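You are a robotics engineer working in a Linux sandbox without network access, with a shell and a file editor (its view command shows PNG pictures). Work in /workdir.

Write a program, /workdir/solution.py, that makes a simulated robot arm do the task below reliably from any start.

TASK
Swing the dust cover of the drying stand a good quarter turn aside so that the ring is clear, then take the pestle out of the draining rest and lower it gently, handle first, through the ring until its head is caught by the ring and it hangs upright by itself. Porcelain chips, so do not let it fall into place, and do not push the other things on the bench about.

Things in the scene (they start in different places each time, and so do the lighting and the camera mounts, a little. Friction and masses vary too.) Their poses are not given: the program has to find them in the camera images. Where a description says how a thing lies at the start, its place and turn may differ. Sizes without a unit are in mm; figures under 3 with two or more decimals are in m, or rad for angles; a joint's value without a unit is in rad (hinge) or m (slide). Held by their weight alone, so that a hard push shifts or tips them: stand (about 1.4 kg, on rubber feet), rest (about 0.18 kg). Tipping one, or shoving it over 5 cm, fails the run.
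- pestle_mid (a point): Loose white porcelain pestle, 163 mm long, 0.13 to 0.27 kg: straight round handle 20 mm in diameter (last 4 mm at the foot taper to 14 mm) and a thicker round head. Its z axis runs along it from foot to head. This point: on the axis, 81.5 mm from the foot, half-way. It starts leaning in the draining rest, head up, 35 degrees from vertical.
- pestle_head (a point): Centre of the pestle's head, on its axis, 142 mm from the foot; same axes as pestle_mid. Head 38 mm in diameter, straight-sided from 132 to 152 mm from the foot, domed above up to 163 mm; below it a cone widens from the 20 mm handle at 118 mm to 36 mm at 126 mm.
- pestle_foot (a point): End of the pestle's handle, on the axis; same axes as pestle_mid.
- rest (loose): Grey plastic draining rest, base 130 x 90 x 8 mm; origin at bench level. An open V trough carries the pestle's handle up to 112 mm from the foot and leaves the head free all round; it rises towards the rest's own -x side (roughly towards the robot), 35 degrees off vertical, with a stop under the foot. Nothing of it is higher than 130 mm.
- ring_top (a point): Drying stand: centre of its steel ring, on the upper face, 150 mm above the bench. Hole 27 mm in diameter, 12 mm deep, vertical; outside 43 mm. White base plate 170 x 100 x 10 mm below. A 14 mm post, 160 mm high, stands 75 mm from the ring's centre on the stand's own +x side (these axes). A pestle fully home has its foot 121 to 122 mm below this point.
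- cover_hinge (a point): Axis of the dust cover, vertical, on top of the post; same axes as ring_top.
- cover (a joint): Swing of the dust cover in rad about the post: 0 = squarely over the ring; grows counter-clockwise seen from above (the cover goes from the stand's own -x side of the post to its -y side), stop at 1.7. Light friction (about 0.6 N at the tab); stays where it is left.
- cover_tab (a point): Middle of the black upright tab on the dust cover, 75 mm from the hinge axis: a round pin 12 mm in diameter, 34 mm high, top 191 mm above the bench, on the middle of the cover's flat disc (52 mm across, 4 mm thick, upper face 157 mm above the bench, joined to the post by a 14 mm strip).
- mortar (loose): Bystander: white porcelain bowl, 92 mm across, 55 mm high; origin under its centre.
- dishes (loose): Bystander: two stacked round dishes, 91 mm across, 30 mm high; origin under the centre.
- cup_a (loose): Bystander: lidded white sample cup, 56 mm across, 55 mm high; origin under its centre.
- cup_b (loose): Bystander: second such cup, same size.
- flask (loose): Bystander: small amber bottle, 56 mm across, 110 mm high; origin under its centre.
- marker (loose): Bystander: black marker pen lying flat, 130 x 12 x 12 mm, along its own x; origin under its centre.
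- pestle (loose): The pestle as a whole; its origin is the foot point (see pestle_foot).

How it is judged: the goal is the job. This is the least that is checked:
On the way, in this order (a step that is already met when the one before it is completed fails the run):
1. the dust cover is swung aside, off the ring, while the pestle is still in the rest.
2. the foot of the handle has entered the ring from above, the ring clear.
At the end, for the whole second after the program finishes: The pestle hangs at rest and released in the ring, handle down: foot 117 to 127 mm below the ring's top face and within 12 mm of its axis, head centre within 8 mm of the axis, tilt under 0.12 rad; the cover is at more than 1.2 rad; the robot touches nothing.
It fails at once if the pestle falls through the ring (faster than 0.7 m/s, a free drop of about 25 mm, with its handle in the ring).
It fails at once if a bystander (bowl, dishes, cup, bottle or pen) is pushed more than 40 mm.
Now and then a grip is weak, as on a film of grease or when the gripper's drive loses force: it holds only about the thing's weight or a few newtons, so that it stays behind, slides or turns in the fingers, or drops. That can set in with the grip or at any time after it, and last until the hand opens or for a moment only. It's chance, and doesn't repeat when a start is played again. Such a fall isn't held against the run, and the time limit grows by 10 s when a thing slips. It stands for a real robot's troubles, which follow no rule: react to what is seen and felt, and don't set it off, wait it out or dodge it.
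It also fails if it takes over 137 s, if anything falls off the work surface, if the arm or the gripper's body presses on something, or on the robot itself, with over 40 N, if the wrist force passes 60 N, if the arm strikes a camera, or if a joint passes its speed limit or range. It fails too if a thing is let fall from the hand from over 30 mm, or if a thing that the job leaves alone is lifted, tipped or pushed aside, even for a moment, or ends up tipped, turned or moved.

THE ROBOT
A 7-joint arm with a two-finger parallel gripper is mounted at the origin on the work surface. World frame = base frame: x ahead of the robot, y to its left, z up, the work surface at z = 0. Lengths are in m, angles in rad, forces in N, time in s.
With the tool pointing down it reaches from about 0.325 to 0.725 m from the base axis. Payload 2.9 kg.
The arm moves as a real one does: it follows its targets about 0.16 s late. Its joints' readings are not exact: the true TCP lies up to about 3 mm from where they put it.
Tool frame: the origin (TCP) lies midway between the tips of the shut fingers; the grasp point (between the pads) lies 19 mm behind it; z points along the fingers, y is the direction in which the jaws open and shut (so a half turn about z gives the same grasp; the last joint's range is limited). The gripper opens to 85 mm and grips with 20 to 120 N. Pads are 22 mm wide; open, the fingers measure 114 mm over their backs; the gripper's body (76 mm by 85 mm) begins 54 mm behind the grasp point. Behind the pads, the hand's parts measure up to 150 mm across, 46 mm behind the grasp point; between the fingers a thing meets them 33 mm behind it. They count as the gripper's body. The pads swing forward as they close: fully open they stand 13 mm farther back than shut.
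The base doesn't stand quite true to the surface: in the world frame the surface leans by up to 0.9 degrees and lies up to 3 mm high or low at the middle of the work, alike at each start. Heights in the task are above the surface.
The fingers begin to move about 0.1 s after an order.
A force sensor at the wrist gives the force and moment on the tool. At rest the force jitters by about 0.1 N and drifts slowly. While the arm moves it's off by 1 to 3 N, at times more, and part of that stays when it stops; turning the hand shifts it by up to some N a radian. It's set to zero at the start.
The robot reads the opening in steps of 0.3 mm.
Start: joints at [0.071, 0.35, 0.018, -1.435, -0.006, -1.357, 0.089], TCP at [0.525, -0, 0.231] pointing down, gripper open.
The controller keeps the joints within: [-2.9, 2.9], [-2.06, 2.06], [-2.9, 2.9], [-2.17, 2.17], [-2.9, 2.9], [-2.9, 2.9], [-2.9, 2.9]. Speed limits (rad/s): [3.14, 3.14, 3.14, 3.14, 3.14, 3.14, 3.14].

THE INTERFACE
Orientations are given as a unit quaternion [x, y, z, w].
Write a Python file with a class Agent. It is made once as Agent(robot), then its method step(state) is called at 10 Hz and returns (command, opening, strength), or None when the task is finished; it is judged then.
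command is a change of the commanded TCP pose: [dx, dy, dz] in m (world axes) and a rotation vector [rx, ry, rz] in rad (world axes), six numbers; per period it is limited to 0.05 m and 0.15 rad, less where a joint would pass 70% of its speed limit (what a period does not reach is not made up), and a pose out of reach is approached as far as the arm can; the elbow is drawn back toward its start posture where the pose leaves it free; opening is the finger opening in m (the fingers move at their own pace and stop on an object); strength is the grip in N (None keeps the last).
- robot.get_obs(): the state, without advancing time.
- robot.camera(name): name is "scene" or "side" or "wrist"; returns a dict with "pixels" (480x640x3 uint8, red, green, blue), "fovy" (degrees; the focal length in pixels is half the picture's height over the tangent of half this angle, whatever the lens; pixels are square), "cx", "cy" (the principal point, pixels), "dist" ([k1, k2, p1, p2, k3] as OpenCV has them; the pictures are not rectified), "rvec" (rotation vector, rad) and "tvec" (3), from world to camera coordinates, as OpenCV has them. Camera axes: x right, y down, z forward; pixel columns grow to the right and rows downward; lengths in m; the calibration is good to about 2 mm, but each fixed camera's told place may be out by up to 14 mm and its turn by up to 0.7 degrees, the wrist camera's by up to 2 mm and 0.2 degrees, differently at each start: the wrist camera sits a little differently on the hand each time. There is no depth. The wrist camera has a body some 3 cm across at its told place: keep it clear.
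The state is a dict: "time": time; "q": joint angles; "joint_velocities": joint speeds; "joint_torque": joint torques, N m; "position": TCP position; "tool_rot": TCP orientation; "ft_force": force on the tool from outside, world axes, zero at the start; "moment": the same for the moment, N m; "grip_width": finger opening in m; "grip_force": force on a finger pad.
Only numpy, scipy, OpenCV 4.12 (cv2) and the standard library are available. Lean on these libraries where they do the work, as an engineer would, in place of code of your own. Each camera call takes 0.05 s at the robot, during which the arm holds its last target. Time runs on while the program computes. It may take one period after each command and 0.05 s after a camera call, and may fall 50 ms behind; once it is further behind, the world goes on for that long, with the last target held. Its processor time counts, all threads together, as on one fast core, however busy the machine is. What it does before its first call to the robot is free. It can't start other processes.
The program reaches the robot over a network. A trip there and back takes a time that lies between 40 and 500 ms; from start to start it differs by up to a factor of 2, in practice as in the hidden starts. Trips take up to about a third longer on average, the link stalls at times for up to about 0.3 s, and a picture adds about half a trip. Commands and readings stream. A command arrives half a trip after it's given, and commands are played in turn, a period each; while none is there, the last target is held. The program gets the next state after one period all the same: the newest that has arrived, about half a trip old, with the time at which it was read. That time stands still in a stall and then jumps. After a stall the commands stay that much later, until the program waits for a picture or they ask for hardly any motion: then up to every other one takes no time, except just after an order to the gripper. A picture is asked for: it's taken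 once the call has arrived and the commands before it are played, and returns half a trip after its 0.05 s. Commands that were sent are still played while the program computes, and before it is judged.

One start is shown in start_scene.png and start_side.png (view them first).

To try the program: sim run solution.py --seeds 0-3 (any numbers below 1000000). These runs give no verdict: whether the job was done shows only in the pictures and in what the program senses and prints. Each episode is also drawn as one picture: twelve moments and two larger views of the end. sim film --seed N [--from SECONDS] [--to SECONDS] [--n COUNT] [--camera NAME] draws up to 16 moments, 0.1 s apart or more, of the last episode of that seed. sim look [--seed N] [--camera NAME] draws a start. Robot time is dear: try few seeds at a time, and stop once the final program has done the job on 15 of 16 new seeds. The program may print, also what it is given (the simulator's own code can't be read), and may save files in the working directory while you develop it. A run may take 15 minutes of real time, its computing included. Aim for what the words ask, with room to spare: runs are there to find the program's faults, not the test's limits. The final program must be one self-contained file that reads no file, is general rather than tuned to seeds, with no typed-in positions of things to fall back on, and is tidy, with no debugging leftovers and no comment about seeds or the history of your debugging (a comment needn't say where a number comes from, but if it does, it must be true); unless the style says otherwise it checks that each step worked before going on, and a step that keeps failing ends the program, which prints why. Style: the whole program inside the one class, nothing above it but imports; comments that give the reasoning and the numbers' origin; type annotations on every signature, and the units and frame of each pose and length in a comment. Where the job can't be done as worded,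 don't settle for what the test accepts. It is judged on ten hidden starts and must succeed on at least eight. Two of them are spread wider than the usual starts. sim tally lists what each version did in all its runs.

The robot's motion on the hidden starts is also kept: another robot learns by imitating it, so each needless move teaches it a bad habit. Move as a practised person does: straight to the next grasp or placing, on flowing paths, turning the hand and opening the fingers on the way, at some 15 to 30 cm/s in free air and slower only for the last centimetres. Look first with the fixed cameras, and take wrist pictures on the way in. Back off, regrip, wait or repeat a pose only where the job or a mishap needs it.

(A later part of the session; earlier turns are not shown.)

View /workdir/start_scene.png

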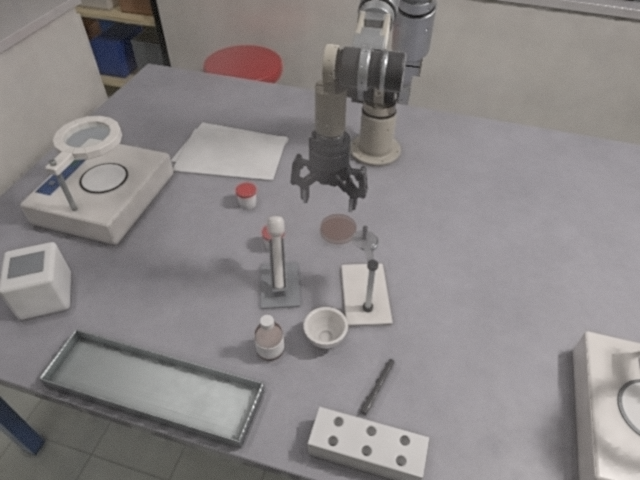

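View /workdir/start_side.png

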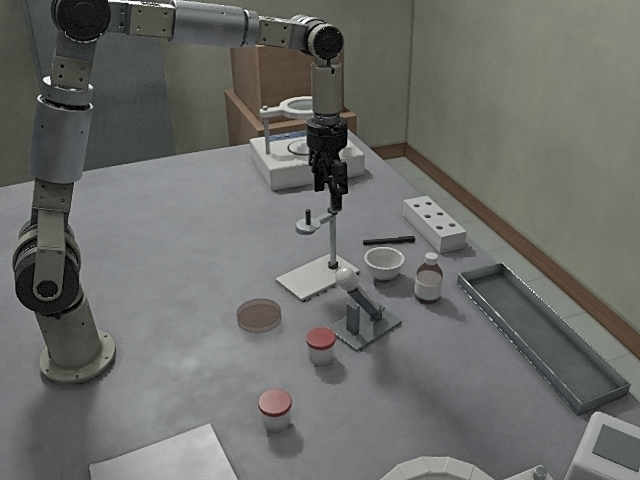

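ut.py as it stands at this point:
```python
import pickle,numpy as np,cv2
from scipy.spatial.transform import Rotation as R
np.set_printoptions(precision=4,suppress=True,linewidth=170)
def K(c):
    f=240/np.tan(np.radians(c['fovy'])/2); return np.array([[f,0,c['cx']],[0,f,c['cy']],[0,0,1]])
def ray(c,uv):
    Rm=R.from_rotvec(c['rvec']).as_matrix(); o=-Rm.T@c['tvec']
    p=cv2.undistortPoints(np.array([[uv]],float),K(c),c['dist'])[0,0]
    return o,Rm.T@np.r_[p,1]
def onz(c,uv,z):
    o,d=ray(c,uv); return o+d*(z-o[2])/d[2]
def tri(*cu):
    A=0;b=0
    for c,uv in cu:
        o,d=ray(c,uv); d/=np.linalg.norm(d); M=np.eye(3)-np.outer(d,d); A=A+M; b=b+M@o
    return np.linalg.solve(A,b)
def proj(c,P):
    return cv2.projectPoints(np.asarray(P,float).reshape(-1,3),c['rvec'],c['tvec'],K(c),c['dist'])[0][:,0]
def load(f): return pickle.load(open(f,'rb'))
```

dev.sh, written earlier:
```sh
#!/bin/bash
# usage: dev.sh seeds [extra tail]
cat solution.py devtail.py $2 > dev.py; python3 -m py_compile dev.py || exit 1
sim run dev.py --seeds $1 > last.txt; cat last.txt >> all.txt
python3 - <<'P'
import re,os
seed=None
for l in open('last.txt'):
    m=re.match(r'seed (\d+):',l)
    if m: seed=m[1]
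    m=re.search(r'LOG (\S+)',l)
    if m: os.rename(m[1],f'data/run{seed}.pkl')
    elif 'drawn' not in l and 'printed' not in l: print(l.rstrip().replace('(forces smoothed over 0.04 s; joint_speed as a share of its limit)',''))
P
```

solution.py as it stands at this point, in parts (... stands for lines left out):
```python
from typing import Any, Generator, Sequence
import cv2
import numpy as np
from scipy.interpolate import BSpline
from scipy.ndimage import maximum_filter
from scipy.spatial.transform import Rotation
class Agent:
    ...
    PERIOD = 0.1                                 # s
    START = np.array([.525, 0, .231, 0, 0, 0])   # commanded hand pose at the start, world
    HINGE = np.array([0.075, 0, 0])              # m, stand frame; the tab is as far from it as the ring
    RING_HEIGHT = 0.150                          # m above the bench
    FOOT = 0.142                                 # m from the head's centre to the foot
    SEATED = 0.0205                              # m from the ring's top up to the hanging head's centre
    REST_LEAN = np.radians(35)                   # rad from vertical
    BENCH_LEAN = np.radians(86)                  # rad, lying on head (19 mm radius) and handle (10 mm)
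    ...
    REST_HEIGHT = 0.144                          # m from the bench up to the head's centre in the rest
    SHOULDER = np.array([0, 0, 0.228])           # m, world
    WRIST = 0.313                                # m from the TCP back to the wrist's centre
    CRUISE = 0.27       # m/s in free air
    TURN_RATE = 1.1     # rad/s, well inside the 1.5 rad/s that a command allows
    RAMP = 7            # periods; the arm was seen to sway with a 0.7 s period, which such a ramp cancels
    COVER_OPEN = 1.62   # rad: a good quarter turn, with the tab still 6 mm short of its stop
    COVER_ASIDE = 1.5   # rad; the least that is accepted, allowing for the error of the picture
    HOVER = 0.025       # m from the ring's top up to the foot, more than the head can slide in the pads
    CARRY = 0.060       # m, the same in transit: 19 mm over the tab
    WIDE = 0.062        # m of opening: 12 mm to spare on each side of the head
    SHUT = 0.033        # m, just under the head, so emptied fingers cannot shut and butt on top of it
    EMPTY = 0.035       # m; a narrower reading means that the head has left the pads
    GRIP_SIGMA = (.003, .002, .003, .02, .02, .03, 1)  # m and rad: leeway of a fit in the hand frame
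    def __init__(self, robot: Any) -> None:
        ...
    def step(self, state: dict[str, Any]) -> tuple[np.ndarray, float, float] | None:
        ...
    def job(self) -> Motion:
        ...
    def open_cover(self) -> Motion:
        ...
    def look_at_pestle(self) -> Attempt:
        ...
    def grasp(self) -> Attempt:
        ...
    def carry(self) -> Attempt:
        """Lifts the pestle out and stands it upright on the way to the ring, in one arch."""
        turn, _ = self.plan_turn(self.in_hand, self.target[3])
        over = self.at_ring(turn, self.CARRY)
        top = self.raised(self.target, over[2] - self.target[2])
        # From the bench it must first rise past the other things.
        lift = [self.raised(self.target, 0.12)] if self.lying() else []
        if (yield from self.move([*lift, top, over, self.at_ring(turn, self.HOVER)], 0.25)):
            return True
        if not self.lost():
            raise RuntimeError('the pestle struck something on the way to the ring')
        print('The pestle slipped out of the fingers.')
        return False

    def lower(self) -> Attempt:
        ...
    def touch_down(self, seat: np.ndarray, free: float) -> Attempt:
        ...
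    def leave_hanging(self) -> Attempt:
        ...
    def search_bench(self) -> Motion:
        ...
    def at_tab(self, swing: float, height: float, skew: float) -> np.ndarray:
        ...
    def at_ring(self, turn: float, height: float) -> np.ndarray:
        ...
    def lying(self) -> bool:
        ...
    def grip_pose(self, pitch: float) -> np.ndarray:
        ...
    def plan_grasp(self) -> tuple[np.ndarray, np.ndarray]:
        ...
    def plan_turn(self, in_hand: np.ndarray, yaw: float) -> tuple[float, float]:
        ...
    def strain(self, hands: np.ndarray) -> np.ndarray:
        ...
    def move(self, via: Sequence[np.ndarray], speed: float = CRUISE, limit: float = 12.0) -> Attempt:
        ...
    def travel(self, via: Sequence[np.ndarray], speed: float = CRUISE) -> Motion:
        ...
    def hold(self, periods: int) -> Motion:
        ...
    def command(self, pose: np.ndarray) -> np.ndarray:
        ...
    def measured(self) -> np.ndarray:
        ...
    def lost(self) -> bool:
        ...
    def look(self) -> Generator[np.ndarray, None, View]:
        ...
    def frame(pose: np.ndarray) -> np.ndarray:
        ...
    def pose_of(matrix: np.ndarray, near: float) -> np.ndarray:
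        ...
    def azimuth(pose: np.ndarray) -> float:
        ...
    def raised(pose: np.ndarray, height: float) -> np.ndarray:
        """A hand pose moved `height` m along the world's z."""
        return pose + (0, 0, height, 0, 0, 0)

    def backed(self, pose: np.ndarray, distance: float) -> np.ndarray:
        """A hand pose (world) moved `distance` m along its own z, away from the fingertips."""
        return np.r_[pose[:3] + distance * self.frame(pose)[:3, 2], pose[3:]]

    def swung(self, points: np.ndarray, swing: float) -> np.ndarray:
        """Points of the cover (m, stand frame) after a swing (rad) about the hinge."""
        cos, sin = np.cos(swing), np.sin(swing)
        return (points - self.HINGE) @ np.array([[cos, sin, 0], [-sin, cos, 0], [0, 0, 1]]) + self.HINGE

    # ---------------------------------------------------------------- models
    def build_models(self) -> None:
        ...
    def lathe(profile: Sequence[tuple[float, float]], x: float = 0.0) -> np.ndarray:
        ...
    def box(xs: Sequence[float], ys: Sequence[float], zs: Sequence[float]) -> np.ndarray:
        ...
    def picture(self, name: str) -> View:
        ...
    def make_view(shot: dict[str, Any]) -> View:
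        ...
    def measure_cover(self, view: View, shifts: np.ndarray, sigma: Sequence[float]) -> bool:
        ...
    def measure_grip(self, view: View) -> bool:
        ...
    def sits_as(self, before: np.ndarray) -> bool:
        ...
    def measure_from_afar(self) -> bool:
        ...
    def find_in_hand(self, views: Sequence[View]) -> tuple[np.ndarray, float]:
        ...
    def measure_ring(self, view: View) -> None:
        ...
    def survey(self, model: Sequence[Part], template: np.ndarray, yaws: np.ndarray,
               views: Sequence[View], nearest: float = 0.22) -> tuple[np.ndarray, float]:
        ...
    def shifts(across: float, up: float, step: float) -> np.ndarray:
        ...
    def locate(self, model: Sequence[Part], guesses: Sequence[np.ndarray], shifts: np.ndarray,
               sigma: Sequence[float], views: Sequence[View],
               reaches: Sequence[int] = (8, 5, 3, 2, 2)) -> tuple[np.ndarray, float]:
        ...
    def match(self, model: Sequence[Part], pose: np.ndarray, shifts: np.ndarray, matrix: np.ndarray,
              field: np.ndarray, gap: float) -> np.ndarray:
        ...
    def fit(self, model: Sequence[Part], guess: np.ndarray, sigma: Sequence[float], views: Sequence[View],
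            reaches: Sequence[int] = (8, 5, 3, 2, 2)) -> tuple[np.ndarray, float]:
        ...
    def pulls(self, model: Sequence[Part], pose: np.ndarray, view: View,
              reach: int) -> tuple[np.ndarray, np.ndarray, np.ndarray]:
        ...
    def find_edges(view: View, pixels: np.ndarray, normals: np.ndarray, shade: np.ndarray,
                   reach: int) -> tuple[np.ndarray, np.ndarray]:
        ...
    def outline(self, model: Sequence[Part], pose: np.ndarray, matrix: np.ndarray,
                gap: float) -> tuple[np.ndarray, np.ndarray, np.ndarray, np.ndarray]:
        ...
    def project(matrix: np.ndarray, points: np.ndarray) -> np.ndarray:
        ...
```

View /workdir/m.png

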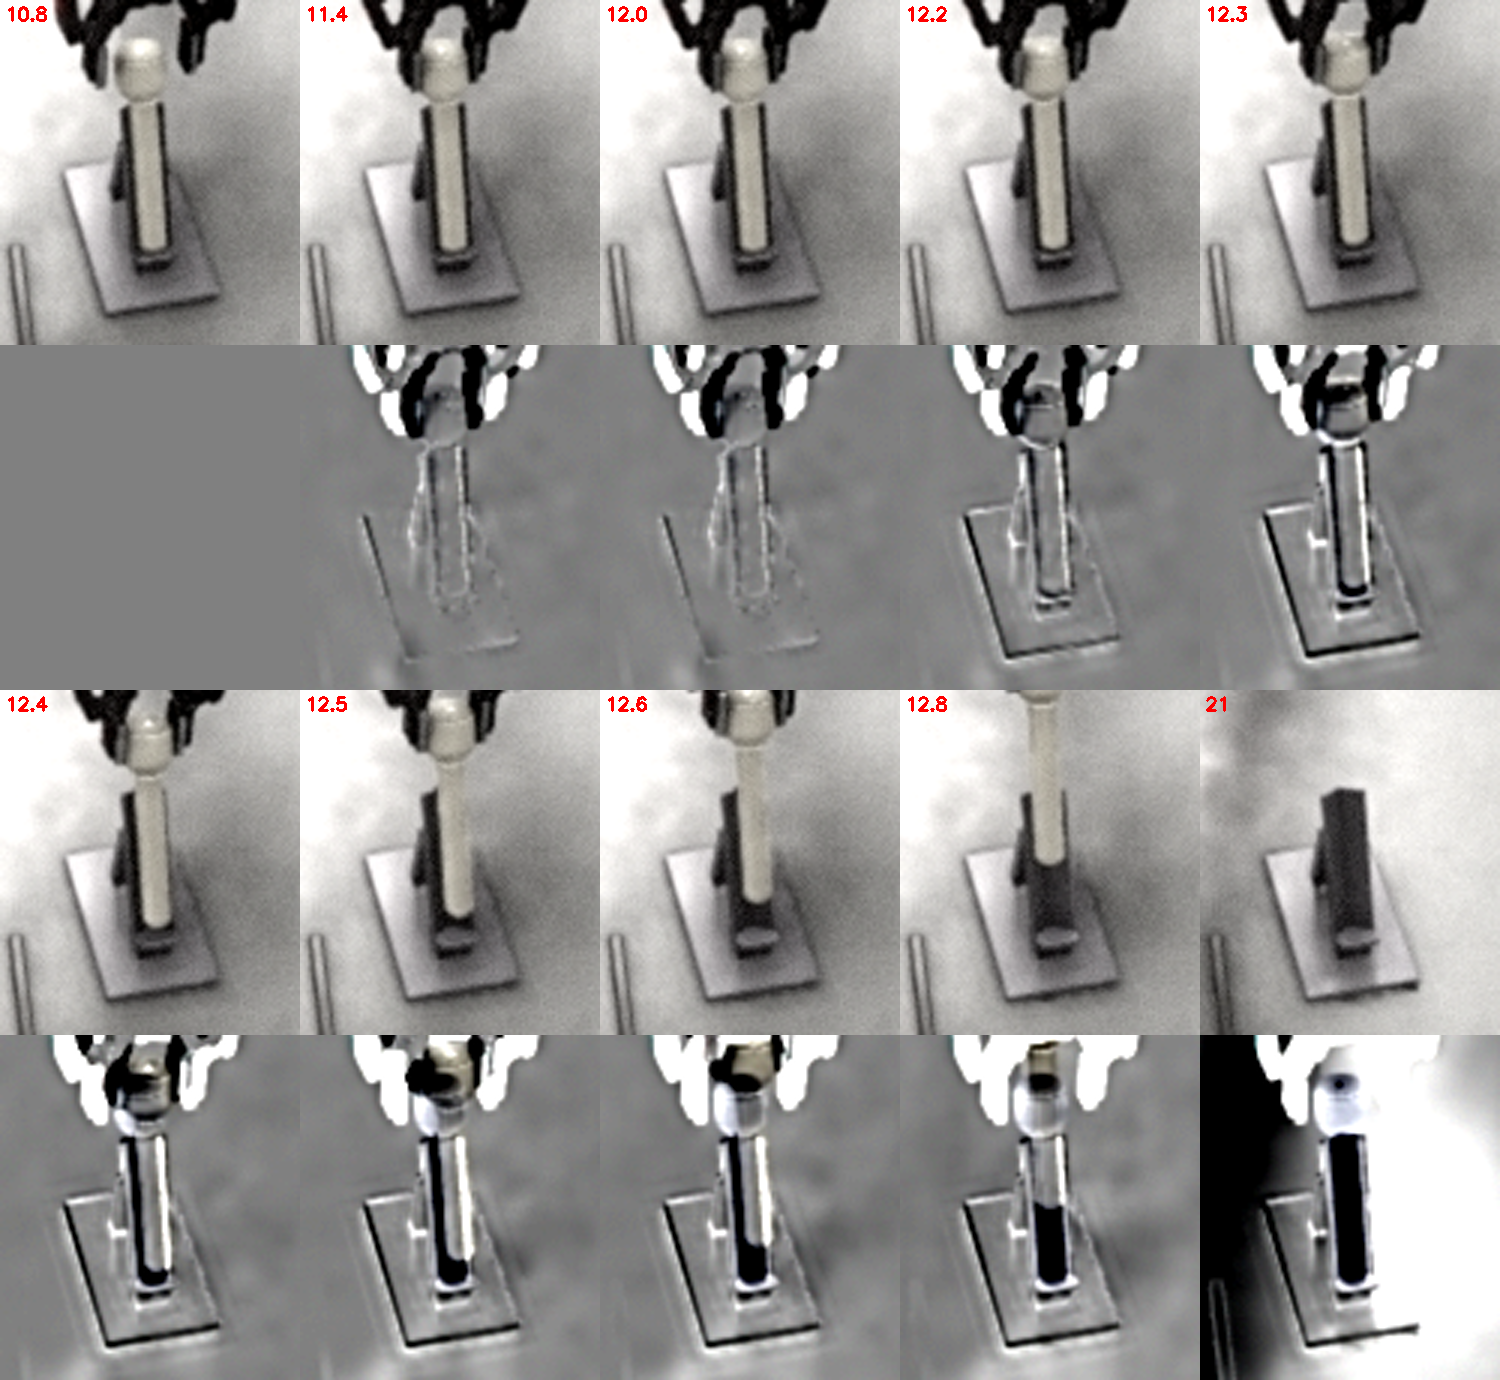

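```bash
cd /workdir && cat > t11.py <<'E'
import sys
from ut import *
from solution import Agent
A=Agent(None)
for s in sys.argv[1:]:
    L,P,F=load(f'data/run{s}.pkl')
    i=[k for k,l in enumerate(L) if l[3].startswith('carry')][0]
    pe=[f for f in F if f[0]=='look_at_pestle'][0][4]
    def hand(k): A.state=L[k][0];A.target=L[k][1];return A.frame(A.measured())
    H0=hand(i+1);Pf=A.frame(pe);ih=np.linalg.inv(H0)@Pf
    print('seed',s,'pestle',np.round(pe[[0,1,3]],2))
    for k in range(i+1,i+14):
        D=np.linalg.inv(Pf)@hand(k)@ih
        top=(D@[0,0,-.03,1])[:3]-[0,0,-.03];foot=(D@[0,0,-.142,1])[:3]-[0,0,-.142]
        if .0004<abs(np.r_[top,foot]).max()<.04: print('  %.2f top(n,y,a)'%(L[k][0]['time']-L[i+1][0]['time']),np.round(top*1e3,1),'foot',np.round(foot*1e3,1),'F',np.round(L[k][0]['ft_force'],1),'dq',np.round((np.array(L[k][0]['q'])-L[i+1][0]['q'])*1e3))
E
python3 t11.py 0 1 2 6 8 9 11 12 19 113
```

```text
seed 0 pestle [0.52 0.17 0.3 ]
  0.40 top(n,y,a) [-1.8  0.2  1.3] foot [-2.7  0.3  1.3] F [-0.6 -0.7 -0.9] dq [  3.   1.  -4.   4.   4. -11.  -3.]
  0.50 top(n,y,a) [0.5 0.2 6.3] foot [-1.1  0.2  6.3] F [-0.6 -0.7 -3.9] dq [  5.  -5.  -6.  14.   8. -32.  -8.]
  0.60 top(n,y,a) [ 8.6 -0.2 15.8] foot [ 7.4 -0.2 15.8] F [-0.8  0.4 -3.6] dq [  5. -18.  -8.  32.  10. -60. -12.]
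  0.68 top(n,y,a) [15.7 -0.7 25.3] foot [14.6 -0.6 25.3] F [-0.6 -0.7 -2.5] dq [  5. -30. -10.  50.  14. -89. -17.]
seed 1 pestle [ 0.47 -0.11 -0.23]
  0.53 top(n,y,a) [-2.8  0.2  5.1] foot [-4.5  0.1  5.2] F [-0.7  0.1 -2.9] dq [ -1.  -8.   3.   3.  -3. -25.   6.]
  0.61 top(n,y,a) [ 2.5  0.5 10.3] foot [ 1.2  0.5 10.3] F [ 0.7  0.  -1.6] dq [ -0. -17.   4.  13.  -8. -41.   9.]
  0.72 top(n,y,a) [11.4  1.3 21. ] foot [10.4  1.2 21. ] F [ 0.1 -0.3 -2.5] dq [  1. -35.   6.  33. -15. -76.  16.]
  0.80 top(n,y,a) [17.4  2.1 29.9] foot [16.3  2.1 29.9] F [-0.2 -0.5 -2.2] dq [   2.  -49.    8.   49.  -21. -106.   22.]
seed 2 pestle [ 0.52  0.24 -0.43]
  0.23 top(n,y,a) [ 0.3 -0.4 -0.3] foot [ 0.3 -0.5 -0.3] F [-0.2  0.7  1. ] dq [ 2.  0. -4.  1.  2.  1. -2.]
  0.33 top(n,y,a) [ 0.4 -1.1 -0.2] foot [ 0.2 -1.3 -0.2] F [ 0.5  0.2 -0.8] dq [ 5.  1. -8.  2.  6.  1. -5.]
  0.43 top(n,y,a) [ 0.4 -1.6  0.5] foot [-0.2 -2.1  0.5] F [ 0.9 -0.5 -3.4] dq [ 12.   0. -17.   8.  19.  -0. -19.]
  0.52 top(n,y,a) [ 3.6 -2.4  4.9] foot [ 2.9 -3.1  4.9] F [ 0.1 -1.  -3.2] dq [ 18.  -7. -24.  15.  34.  -8. -37.]
  0.64 top(n,y,a) [11.9 -2.8 16.4] foot [11.3 -3.3 16.4] F [ 0.9 -0.4 -2.1] dq [ 26. -27. -32.  33.  65. -25. -78.]
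  0.73 top(n,y,a) [18.  -4.3 24.7] foot [17.1 -4.8 24.7] F [-0.   0.4 -2.4] dq [  28.  -43.  -37.   45.   91.  -39. -112.]
  0.83 top(n,y,a) [27.2 -7.6 37.3] foot [25.6 -8.2 37.3] F [-0.6 -0.2 -2.8] dq [  28.  -67.  -42.   64.  129.  -60. -165.]
seed 6 pestle [ 0.45  0.32 -0.03]
  0.15 top(n,y,a) [0.4 0.1 0. ] foot [ 0.4 -0.   0. ] F [-0.2 -0.4 -2.2] dq [ 0.  0. -1.  1.  0. -0.  4.]
  0.27 top(n,y,a) [0.7 0.4 0.1] foot [0.7 0.3 0.1] F [-0.1 -0.6 -2.2] dq [ 0.  0. -1.  1.  0.  0.  3.]
  0.36 top(n,y,a) [1.4 1.  0.5] foot [1.5 1.2 0.5] F [-0.2 -0.4 -2.2] dq [ 2.  0. -2.  3.  2. -0. -0.]
  0.49 top(n,y,a) [2.  1.4 1.3] foot [2.2 1.6 1.3] F [ 0.1 -0.3 -2.2] dq [ 4.  0. -5.  7.  4. -3. -4.]
  0.61 top(n,y,a) [2.3 0.6 2.8] foot [2.1 0.5 2.8] F [-0.3 -0.4 -3.3] dq [  6.  -0.  -7.  11.   8. -12.  -8.]
  0.69 top(n,y,a) [5.3 0.3 7.2] foot [5.1 0.2 7.2] F [-0.1 -0.7 -2.9] dq [  7.  -6. -10.  19.  12. -25. -14.]
  0.77 top(n,y,a) [ 9.9  0.  13.4] foot [ 9.7 -0.  13.4] F [-0.8 -0.  -3.1] dq [  8. -15. -12.  29.  18. -43. -22.]
  0.86 top(n,y,a) [16.8 -0.9 23.2] foot [16.6 -0.8 23.2] F [ 0.1 -0.1 -2.3] dq [  9. -29. -14.  45.  27. -70. -35.]
seed 8 pestle [ 0.46  0.22 -0.26]
  0.40 top(n,y,a) [0.6 0.5 0.3] foot [0.4 0.5 0.3] F [ 0.3  0.3 -2.7] dq [ 0.  1. -1.  3.  3. -2. -2.]
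  0.46 top(n,y,a) [0.9 0.3 1.3] foot [0.5 0.4 1.3] F [-0.1  0.2 -2.4] dq [  2.   1.  -3.   7.   5.  -8. -11.]
  0.62 top(n,y,a) [4.8 0.5 8.1] foot [4.3 0.4 8.1] F [-0.2  0.7 -2.7] dq [  6.  -8.  -6.  19.  11. -31. -17.]
  0.70 top(n,y,a) [ 9.7  0.8 15.3] foot [ 9.4  0.9 15.3] F [ 0.3 -0.6 -2.9] dq [  7. -19.  -7.  32.  16. -51. -24.]
  0.80 top(n,y,a) [17.1  1.2 26.7] foot [16.6  1.6 26.7] F [-0.2  0.1 -2.7] dq [  9. -34.  -9.  51.  24. -84. -38.]
  0.86 top(n,y,a) [22.1  0.8 34.3] foot [21.5  1.2 34.3] F [-0.2  0.2 -3.4] dq [   8.  -44.   -9.   66.   30. -108.  -49.]
seed 9 pestle [ 0.45 -0.36  0.39]
  0.43 top(n,y,a) [0.7 0.7 1.3] foot [0.6 0.4 1.3] F [ 0.4 -1.1 -2.3] dq [-3. -4.  6. -1. -5. -3. 16.]
  0.48 top(n,y,a) [1.4 2.  3.4] foot [1.1 1.8 3.4] F [ 0.1 -0.2 -2.5] dq [ -4.  -8.   8.  -1.  -7. -10.  24.]
  0.62 top(n,y,a) [ 9.5  3.1 14.6] foot [ 9.1  2.9 14.6] F [ 0.  -1.4 -2.4] dq [ -6. -25.  13.  12. -16. -38.  35.]
  0.70 top(n,y,a) [16.4  3.1 22.9] foot [16.1  2.8 22.9] F [ 0.2  0.  -1.9] dq [ -6. -37.  15.  24. -22. -58.  45.]
  0.79 top(n,y,a) [24.9  3.5 34.1] foot [24.6  2.8 34.1] F [-0.4 -0.9 -1. ] dq [ -6. -53.  18.  39. -30. -83.  58.]
seed 11 pestle [ 0.42  0.36 -0.58]
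  0.47 top(n,y,a) [0.7 0.7 0.7] foot [0.5 0.6 0.7] F [-0.2 -0.2 -2.6] dq [ 1.  1. -3.  5.  4. -2.  4.]
  0.50 top(n,y,a) [1.  0.7 1.2] foot [0.8 0.4 1.2] F [-0.2 -0.2 -2.1] dq [ 2.  1. -4.  6.  4. -4.  2.]
  0.67 top(n,y,a) [ 6.7 -0.1  9.7] foot [ 6.6 -0.6  9.7] F [-0.5 -0.4 -2.4] dq [  6.  -8.  -8.  23.  13. -31. -14.]
  0.80 top(n,y,a) [17.7 -0.5 24. ] foot [17.4 -0.8 24. ] F [-0.  -0.3 -3. ] dq [  6. -29. -12.  44.  23. -66. -36.]
  0.84 top(n,y,a) [21.5 -0.8 29.4] foot [21.1 -0.9 29.4] F [ 0.   0.5 -2.9] dq [  5. -36. -12.  53.  26. -79. -44.]
seed 12 pestle [ 0.46 -0.12 -0.16]
  0.61 top(n,y,a) [-2.2  0.3  1.7] foot [-3.1  0.3  1.7] F [ 1.4 -0.1 -1.9] dq [ -1.  -2.   2.   0.  -1. -10.   4.]
  0.72 top(n,y,a) [1.4 0.5 8.5] foot [0.1 0.5 8.5] F [-0.1 -0.6 -1.9] dq [  0. -14.   2.  10.  -8. -35.  10.]
  0.82 top(n,y,a) [ 9.8  0.5 17.7] foot [ 8.9  0.3 17.7] F [ 0.2  0.1 -1.9] dq [  1. -29.   3.  28. -15. -64.  18.]
  0.92 top(n,y,a) [17.5  1.6 28.1] foot [16.5  1.3 28.1] F [-0.5 -0.2 -2.1] dq [   4.  -45.    5.   48.  -23. -100.   30.]
seed 19 pestle [ 0.5  -0.2   0.05]
  0.53 top(n,y,a) [-0.6  0.5  0.6] foot [-1.   0.4  0.6] F [ 1.9 -1.3 -2.3] dq [-1. -1.  3. -0. -3. -4.  8.]
  0.58 top(n,y,a) [-2.6  2.4  3.2] foot [-3.9  2.9  3.2] F [-0.8  0.6 -3.9] dq [ -1.  -5.   4.  -0.  -5. -17.   9.]
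  0.58 top(n,y,a) [-2.6  2.4  3.2] foot [-3.9  2.9  3.2] F [-0.8  0.6 -3.9] dq [ -1.  -5.   4.  -0.  -5. -17.   9.]
  0.78 top(n,y,a) [12.1  1.8 20.5] foot [11.3  1.9 20.5] F [ 0.1  0.1 -2.8] dq [ -2. -31.   6.  28. -19. -64.  25.]
  0.92 top(n,y,a) [22.8  1.5 34.6] foot [22.2  1.3 34.6] F [ 0.4 -0.6 -2.2] dq [  -1.  -51.    7.   51.  -29. -103.   39.]
  0.96 top(n,y,a) [24.8  1.7 37.3] foot [24.2  1.5 37.3] F [ 0.  -0.3 -2.6] dq [  -1.  -54.    8.   56.  -31. -111.   42.]
seed 113 pestle [ 0.53  0.32 -0.23]
  0.40 top(n,y,a) [0.6 0.1 0.4] foot [ 0.4 -0.2  0.4] F [ 0.1  0.6 -2.7] dq [ 1.  1. -2.  4.  4. -3.  2.]
  0.50 top(n,y,a) [ 1.6 -0.4  2.7] foot [ 1.1 -1.   2.7] F [ 0.5 -0.1 -3.5] dq [  2.   1.  -4.  12.   7. -16.  -2.]
  0.60 top(n,y,a) [ 6.2 -1.2  9.6] foot [ 5.5 -1.9  9.6] F [-0.2  0.1 -3.1] dq [  3.  -7.  -5.  24.  12. -36. -10.]
  0.70 top(n,y,a) [14.2 -1.5 21.1] foot [13.7 -1.9 21.1] F [ 0.2 -0.3 -3.2] dq [  2. -22.  -6.  40.  18. -63. -21.]
  0.80 top(n,y,a) [22.8 -3.1 34.5] foot [22.2 -3.3 34.5] F [ 0.2  0.8 -2.5] dq [  0. -39.  -6.  59.  27. -96. -36.]
```

```bash
cd /workdir && cp solution.py v3.py && python3 - <<'E'
s=open('solution.py').read()
def rep(a,b):
    global s
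    assert s.count(a)==1,a
    s=s.replace(a,b)
rep("""        # From the bench it must first rise past the other things.
        lift = [self.raised(self.target, 0.12)] if self.lying() else []
        if (yield from self.move([*lift, top, over, self.at_ring(turn, self.HOVER)], 0.25)):
""","""        # From the bench it must first rise past the other things. From the rest the first 30 mm or so
        # come from the shoulder alone: in a straight lift the elbow was seen to start 0.01 rad behind
        # the wrist, which would swing the handle 5 mm into the trough and drag the rest along.
        lift = self.raised(self.target, 0.12) if self.lying() else self.shouldered(self.target, 0.06)
        if (yield from self.move([lift, top, over, self.at_ring(turn, self.HOVER)], 0.25)):
""")
rep("""    def swung(self""","""    def shouldered(self, pose: np.ndarray, angle: float) -> np.ndarray:
        \"\"\"A hand pose (world) swung `angle` rad upwards about the shoulder, as by a stiff arm.\"\"\"
        before, after = (self.frame(np.r_[self.SHOULDER, self.azimuth(pose), 0, -a]) for a in (0, angle))
        return self.pose_of(after @ np.linalg.inv(before) @ self.frame(pose), pose[3])

    def swung(self""")
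open('solution.py','w').write(s)
E
python3 -c "
from solution import *
A=Agent(None)
for p in ([.5,0,.13,0,0,-.27],[.42,.36,.13,-.58,0,-.33]): print(np.round(A.shouldered(np.array(p),.06)-p,3))"
awk 'length>120' solution.py; ./dev.sh 206 && ./dev.sh 212 && ./dev.sh 215; python3 t11.py 206 212 215; sim tally | tail -2
```

```text
[ 0.005  0.     0.03   0.     0.    -0.06 ]
[ 0.004  0.003  0.033  0.     0.058 -0.017]
seed 206: ran (21.52 s, 0.7 s of it while the program computed)
  peaks : {'wrist_N': 3.45, 'joint_speed': 0.28}
    Done: the pestle hangs in the ring.
1 run
seed 212: ran (21.18 s, 0.62 s of it while the program computed)
  peaks : {'wrist_N': 7.34, 'joint_speed': 0.26}
    Done: the pestle hangs in the ring.
1 run
seed 215: ran (22.75 s, 0.49 s of it while the program computed)
  peaks : {'wrist_N': 13.17, 'joint_speed': 0.68}
    Done: the pestle hangs in the ring.
1 run
seed 206 pestle [0.61 0.17 0.46]
  0.60 top(n,y,a) [5.6 0.9 7.1] foot [6.6 0.9 7.1] F [-0.1  0.2 -2.9] dq [  4. -13.  -4.   3.   3.  -7.  -2.]
  0.71 top(n,y,a) [15.8  1.7 17.8] foot [18.2  1.6 17.8] F [ 0.2  0.1 -2.5] dq [  6. -30.  -5.  14.   4. -22.  -2.]
  0.81 top(n,y,a) [26.   0.9 30.5] foot [29.5  0.6 30.5] F [ 0.4 -0.  -2.9] dq [  6. -48.  -6.  30.   4. -46.  -2.]
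seed 212 pestle [ 0.51 -0.2   0.11]
  0.50 top(n,y,a) [1.3 0.2 2.1] foot [ 1.6 -0.   2.1] F [-0.4 -0.1 -2.4] dq [-1. -6.  3. -2. -3.  0.  5.]
  0.60 top(n,y,a) [5.1 0.2 8.4] foot [ 6.2 -0.4  8.4] F [-0.1 -0.3 -1.9] dq [ -1. -20.   3.  -2.  -6.  -6.   8.]
  0.69 top(n,y,a) [ 9.9  0.5 16.3] foot [11.4 -0.3 16.3] F [-0.1 -0.6 -2.5] dq [ -1. -35.   4.   2. -10. -20.  13.]
  0.77 top(n,y,a) [17.8 -0.2 24.9] foot [20.2 -1.4 24.9] F [ 0.3 -0.6 -2.4] dq [ -1. -50.   4.  14. -14. -37.  18.]
seed 215 pestle [ 0.51  0.14 -0.43]
  0.49 top(n,y,a) [0.5 0.1 0.3] foot [ 0.7 -0.   0.3] F [ 0.  -0.5 -1.8] dq [ 2.  0. -2.  1.  0. -0.  5.]
  0.55 top(n,y,a) [1.2 0.2 1. ] foot [1.5 0.2 1. ] F [ 0.1 -0.7 -2.5] dq [ 4. -1. -4.  2.  0. -1.  6.]
  0.70 top(n,y,a) [8.  1.3 9.4] foot [9.3 2.  9.5] F [ 0.1 -0.4 -2.6] dq [ 11. -19.  -9.   7.   0. -12.   6.]
  0.79 top(n,y,a) [12.7  2.1 15.7] foot [14.6  3.3 15.7] F [ 0.4 -0.2 -3.5] dq [ 14. -31. -10.  13.   0. -23.   2.]
  0.89 top(n,y,a) [21.3  2.3 25.6] foot [24.1  3.9 25.6] F [ 0.5  0.1 -2.8] dq [ 16. -50. -11.  25.   0. -45.  -7.]
version 27, dev.py: 3 runs, on seeds 206,212,215; peak wrist force 13 N, highest fall 0 mm, largest shift of a thing to be left alone 2 mm
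The program as it stands hasn't run.
```

```bash
cd /workdir && md5sum solution.py && sim run solution.py --seeds 300-307 | grep -v -E "drawn|printed" | sed 's/(forces.*limit)//' ; sim tally | tail -1
```

```text
5dbdf8b4860c373a54007a53a9222b12  solution.py
seed 300: ran (22.64 s, 0.66 s of it while the program computed)
  peaks : {'wrist_N': 7.78, 'joint_speed': 0.26}
    Done: the pestle hangs in the ring.
seed 301: ran (24.41 s, 0.62 s of it while the program computed)
  peaks : {'wrist_N': 9.86, 'joint_speed': 0.29}
    Done: the pestle hangs in the ring.
seed 302: ran (21.97 s, 0.62 s of it while the program computed)
  peaks : {'wrist_N': 8.14, 'joint_speed': 0.36}
    Done: the pestle hangs in the ring.
seed 303: ran (19.66 s, 0.62 s of it while the program computed)
  peaks : {'wrist_N': 7.88, 'joint_speed': 0.34}
    Done: the pestle hangs in the ring.
seed 304: ran (25.6 s, 0.72 s of it while the program computed)
  peaks : {'wrist_N': 20.84, 'joint_speed': 0.48}
    Done: the pestle hangs in the ring.
seed 305: ran (22.49 s, 0.64 s of it while the program computed)
  peaks : {'wrist_N': 7.64, 'joint_speed': 0.37}
    Done: the pestle hangs in the ring.
seed 306: ran (21.26 s, 0.59 s of it while the program computed)
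  peaks : {'wrist_N': 9.23, 'joint_speed': 0.31}
    Done: the pestle hangs in the ring.
seed 307: ran (21.26 s, 0.61 s of it while the program computed)
  peaks : {'wrist_N': 5.71, 'joint_speed': 0.43}
    Done: the pestle hangs in the ring.
8 run
version 28, solution.py as it stands: 8 runs, on seeds 300-307; peak wrist force 21 N, highest fall 0 mm, largest shift of a thing to be left alone 1 mm
```

```bash
cd /workdir && sim run solution.py --seeds 308-315 | grep -v -E "drawn|printed" | sed 's/(forces.*limit)//' ; sim tally | tail -1; python3 - <<'E'
import cv2,glob,numpy as np
for k,rg in enumerate((range(300,308),range(308,316))):
    ims=[]
    for s in rg:
        im=cv2.imread(sorted(glob.glob(f'pics/film_*_{s}.png'))[-1])
        e=cv2.resize(im[675:],None,fx=.66,fy=.66,interpolation=cv2.INTER_AREA);cv2.putText(e,str(s),(5,50),0,.8,(0,0,255),2);ims.append(e)
    cv2.imwrite(f'end{k}.png',np.vstack([np.hstack(ims[i:i+2]) for i in range(0,8,2)]))
E
sim film --seed 304 --from 10 --to 25 --n 16 --camera wrist
```

```text
seed 308: ran (31.92 s, 0.71 s of it while the program computed)
  peaks : {'wrist_N': 8.44, 'joint_speed': 0.35}
    The handle caught on the ring; backing out.
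    Done: the pestle hangs in the ring.
seed 309: ran (23.77 s, 0.53 s of it while the program computed)
  peaks : {'wrist_N': 5.54, 'joint_speed': 0.37}
    Done: the pestle hangs in the ring.
seed 310: ran (20.77 s, 0.59 s of it while the program computed)
  peaks : {'wrist_N': 7.56, 'joint_speed': 0.36}
    Done: the pestle hangs in the ring.
seed 311: ran (21.23 s, 0.57 s of it while the program computed)
  peaks : {'wrist_N': 9.44, 'joint_speed': 0.58}
    Done: the pestle hangs in the ring.
seed 312: ran (22.9 s, 0.66 s of it while the program computed)
  peaks : {'wrist_N': 6.67, 'joint_speed': 0.32}
    Done: the pestle hangs in the ring.
seed 313: ran (22.28 s, 0.64 s of it while the program computed)
  peaks : {'wrist_N': 8.31, 'joint_speed': 0.42}
    Done: the pestle hangs in the ring.
seed 314: ran (20.32 s, 0.64 s of it while the program computed)
  peaks : {'wrist_N': 6.1, 'joint_speed': 0.34}
    Done: the pestle hangs in the ring.
seed 315: ran (24.14 s, 0.55 s of it while the program computed)
  peaks : {'wrist_N': 12.99, 'joint_speed': 0.59}
    Done: the pestle hangs in the ring.
8 run
version 28, solution.py as it stands: 16 runs, on seeds 300-315; peak wrist force 21 N, highest fall 0 mm, largest shift of a thing to be left alone 2 mm
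picture: /workdir/pics/part_43_304.png
```

View /workdir/end0.png

View /workdir/end1.png

View /workdir/pics/part_43_304.png

```bash
cd /workdir && p=$(sim film --seed 308 --from 13 --to 28 --n 16 --camera wrist | sed 's/picture: //'); cp $p m2.png
```

View /workdir/m2.png

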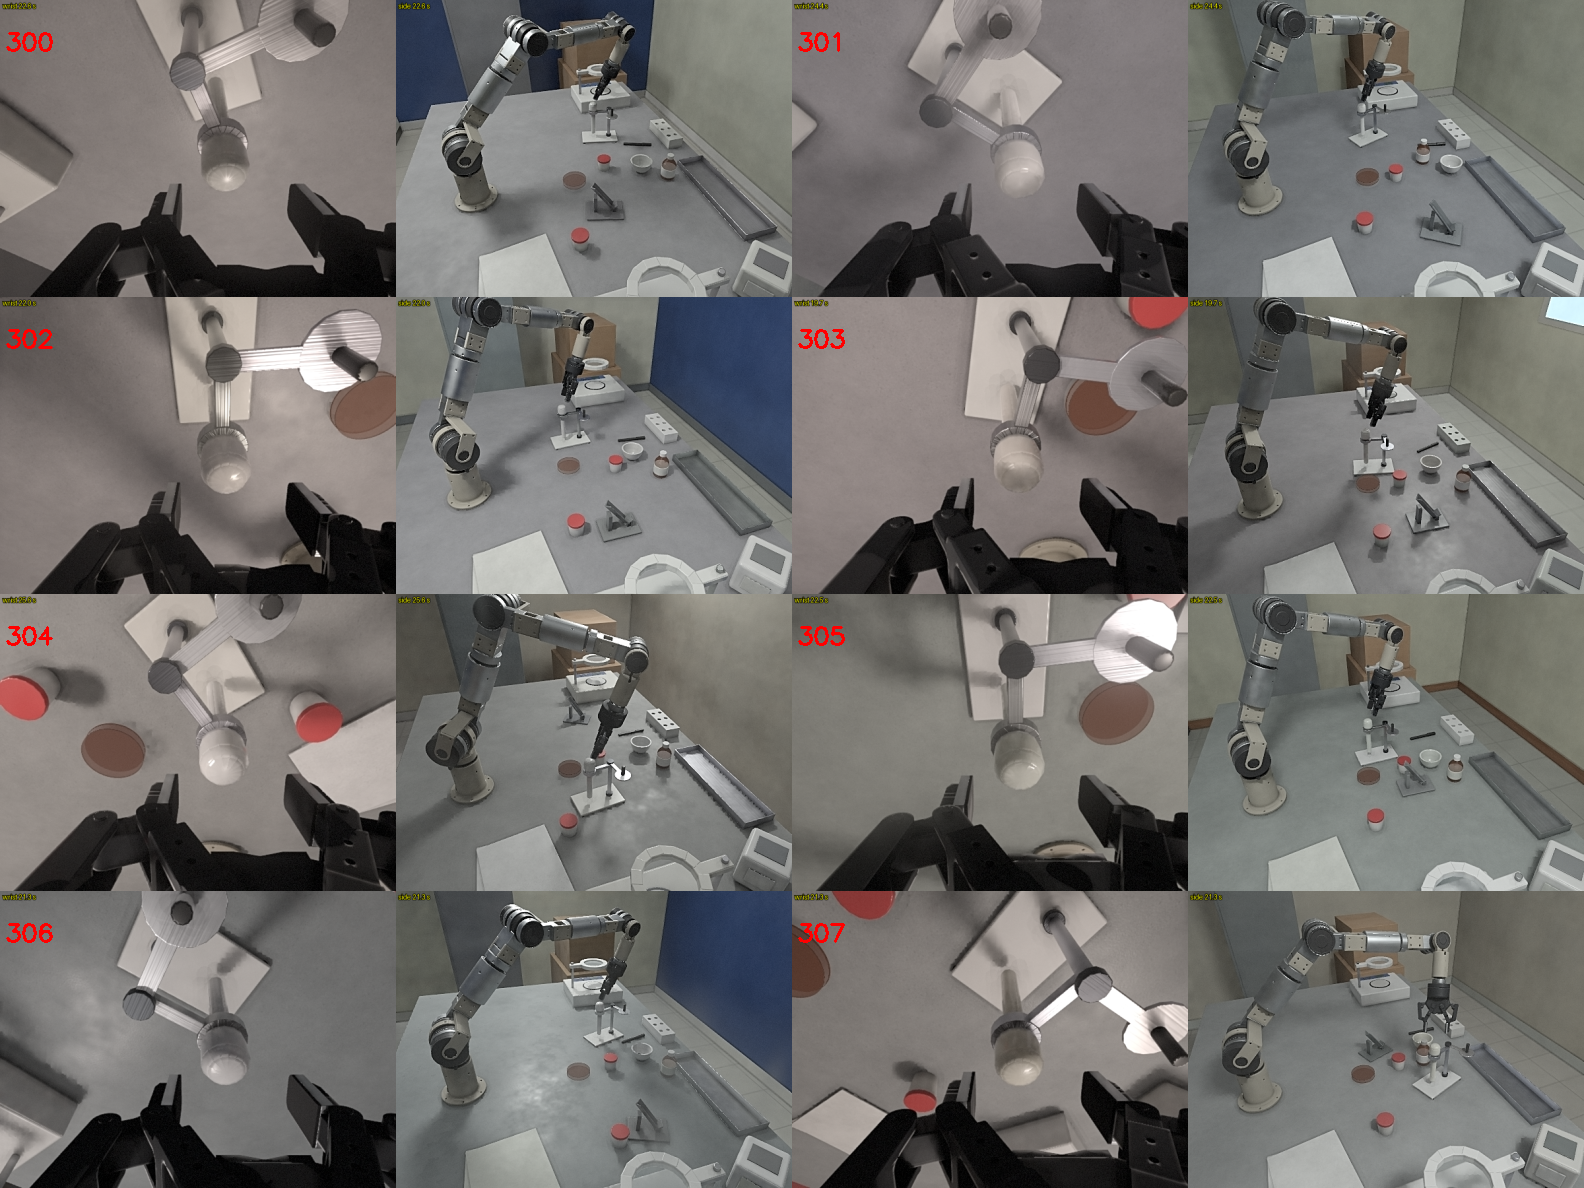

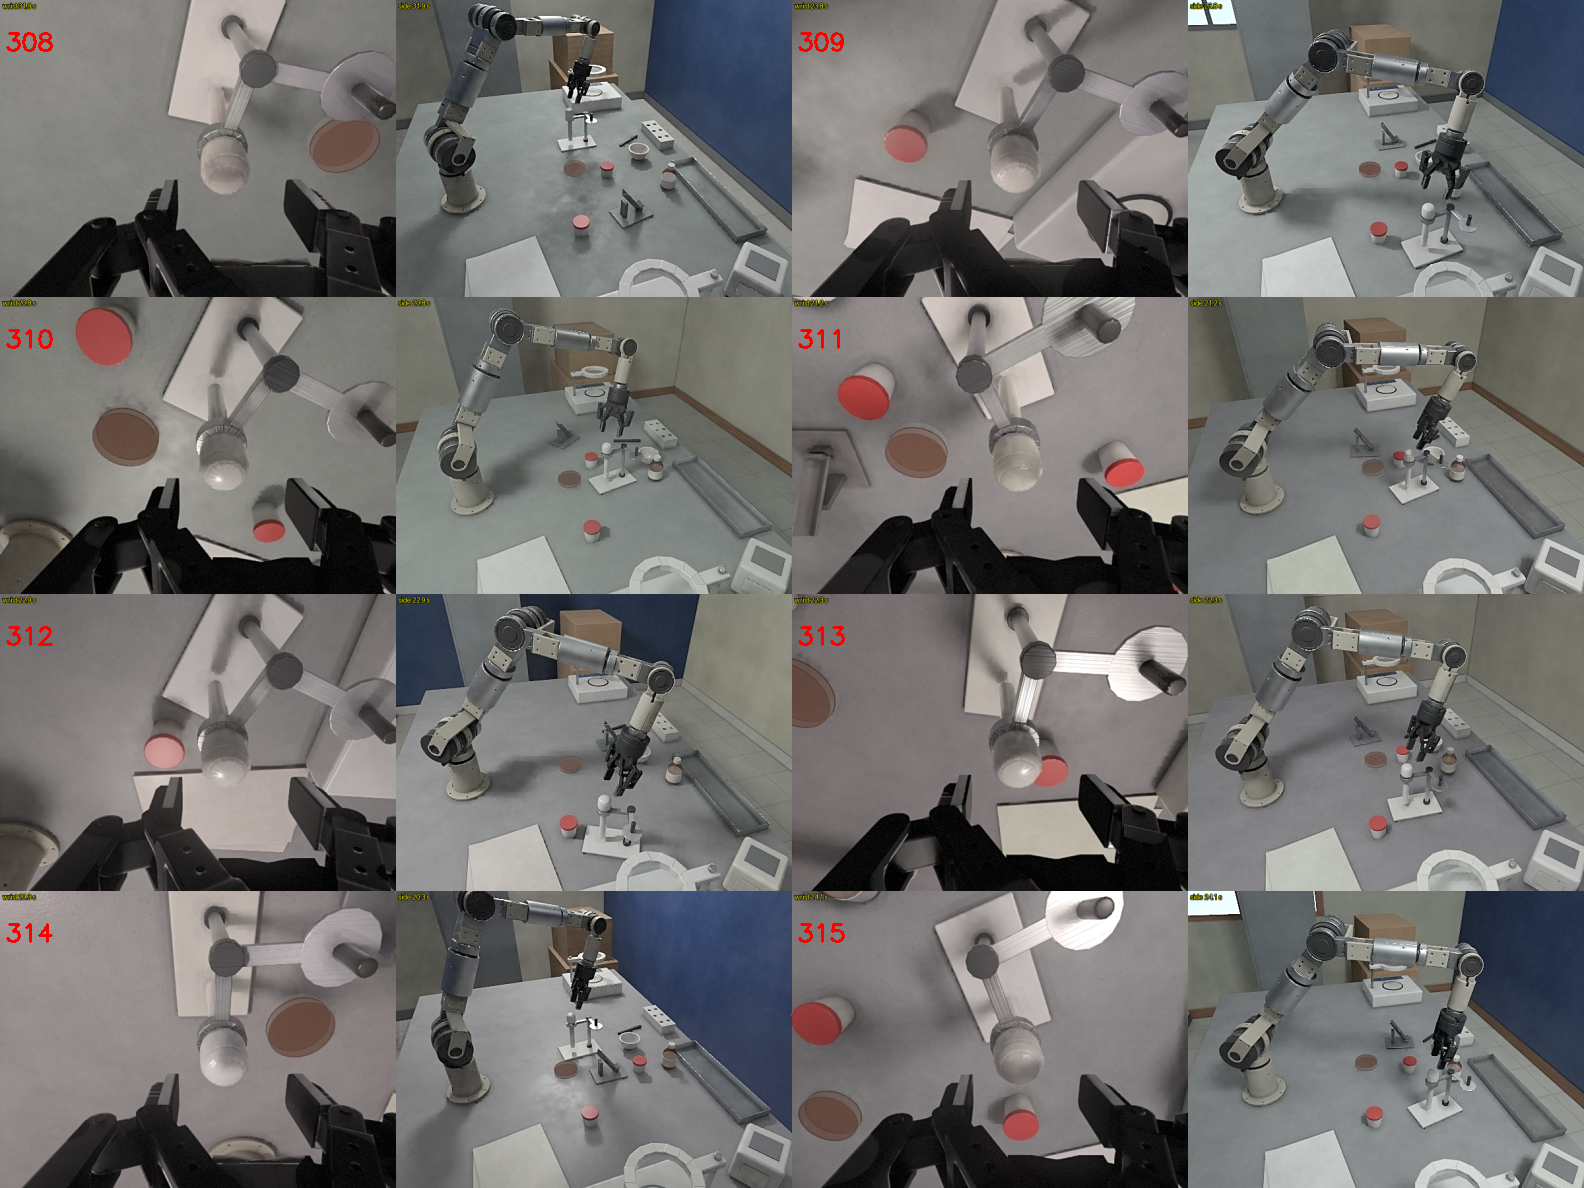

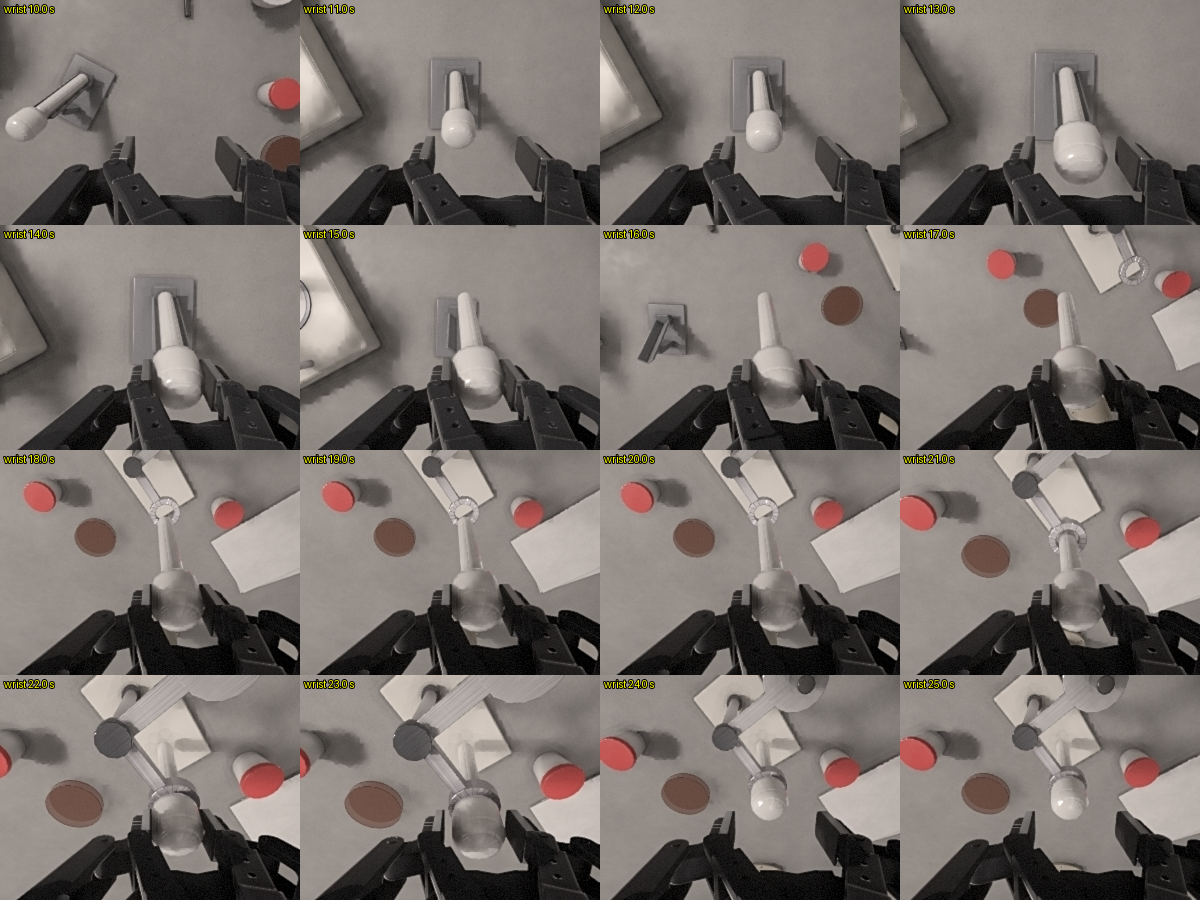

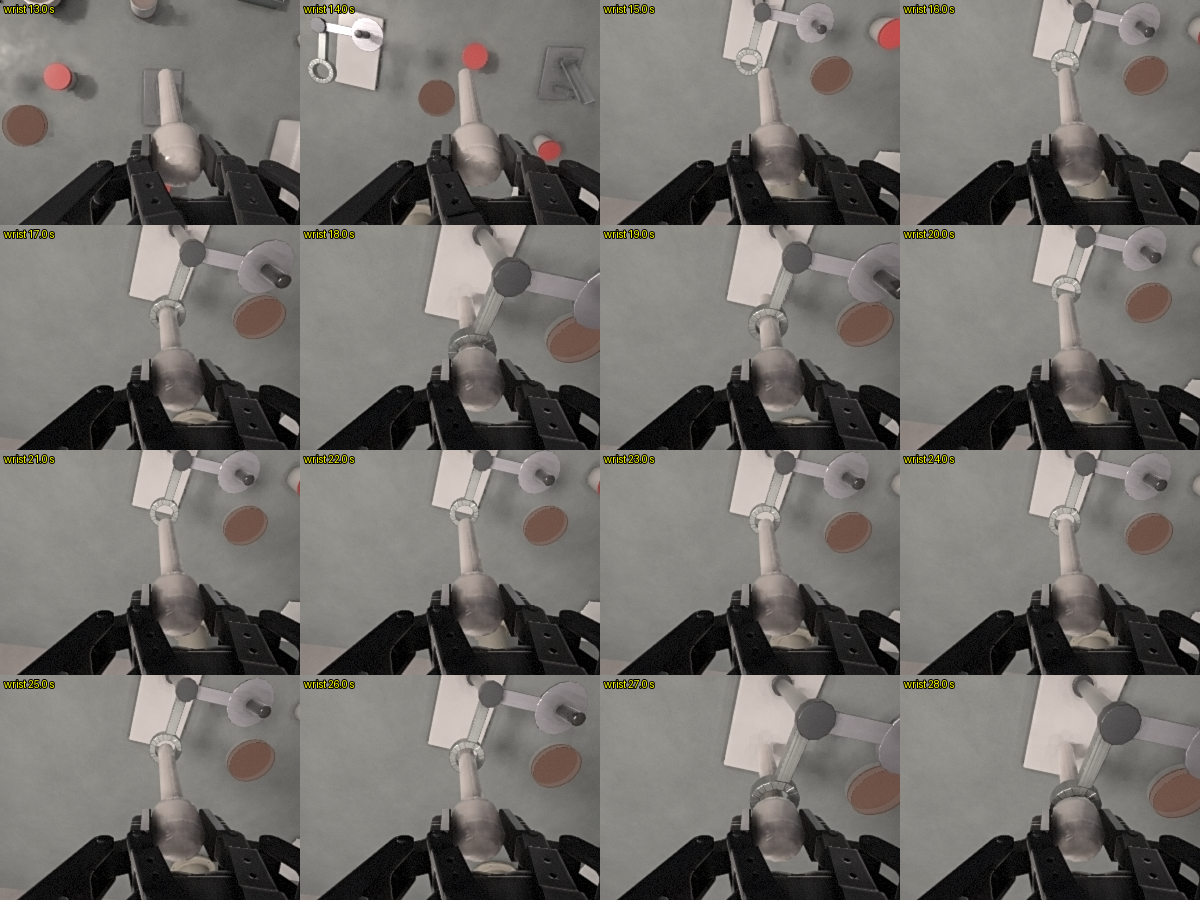

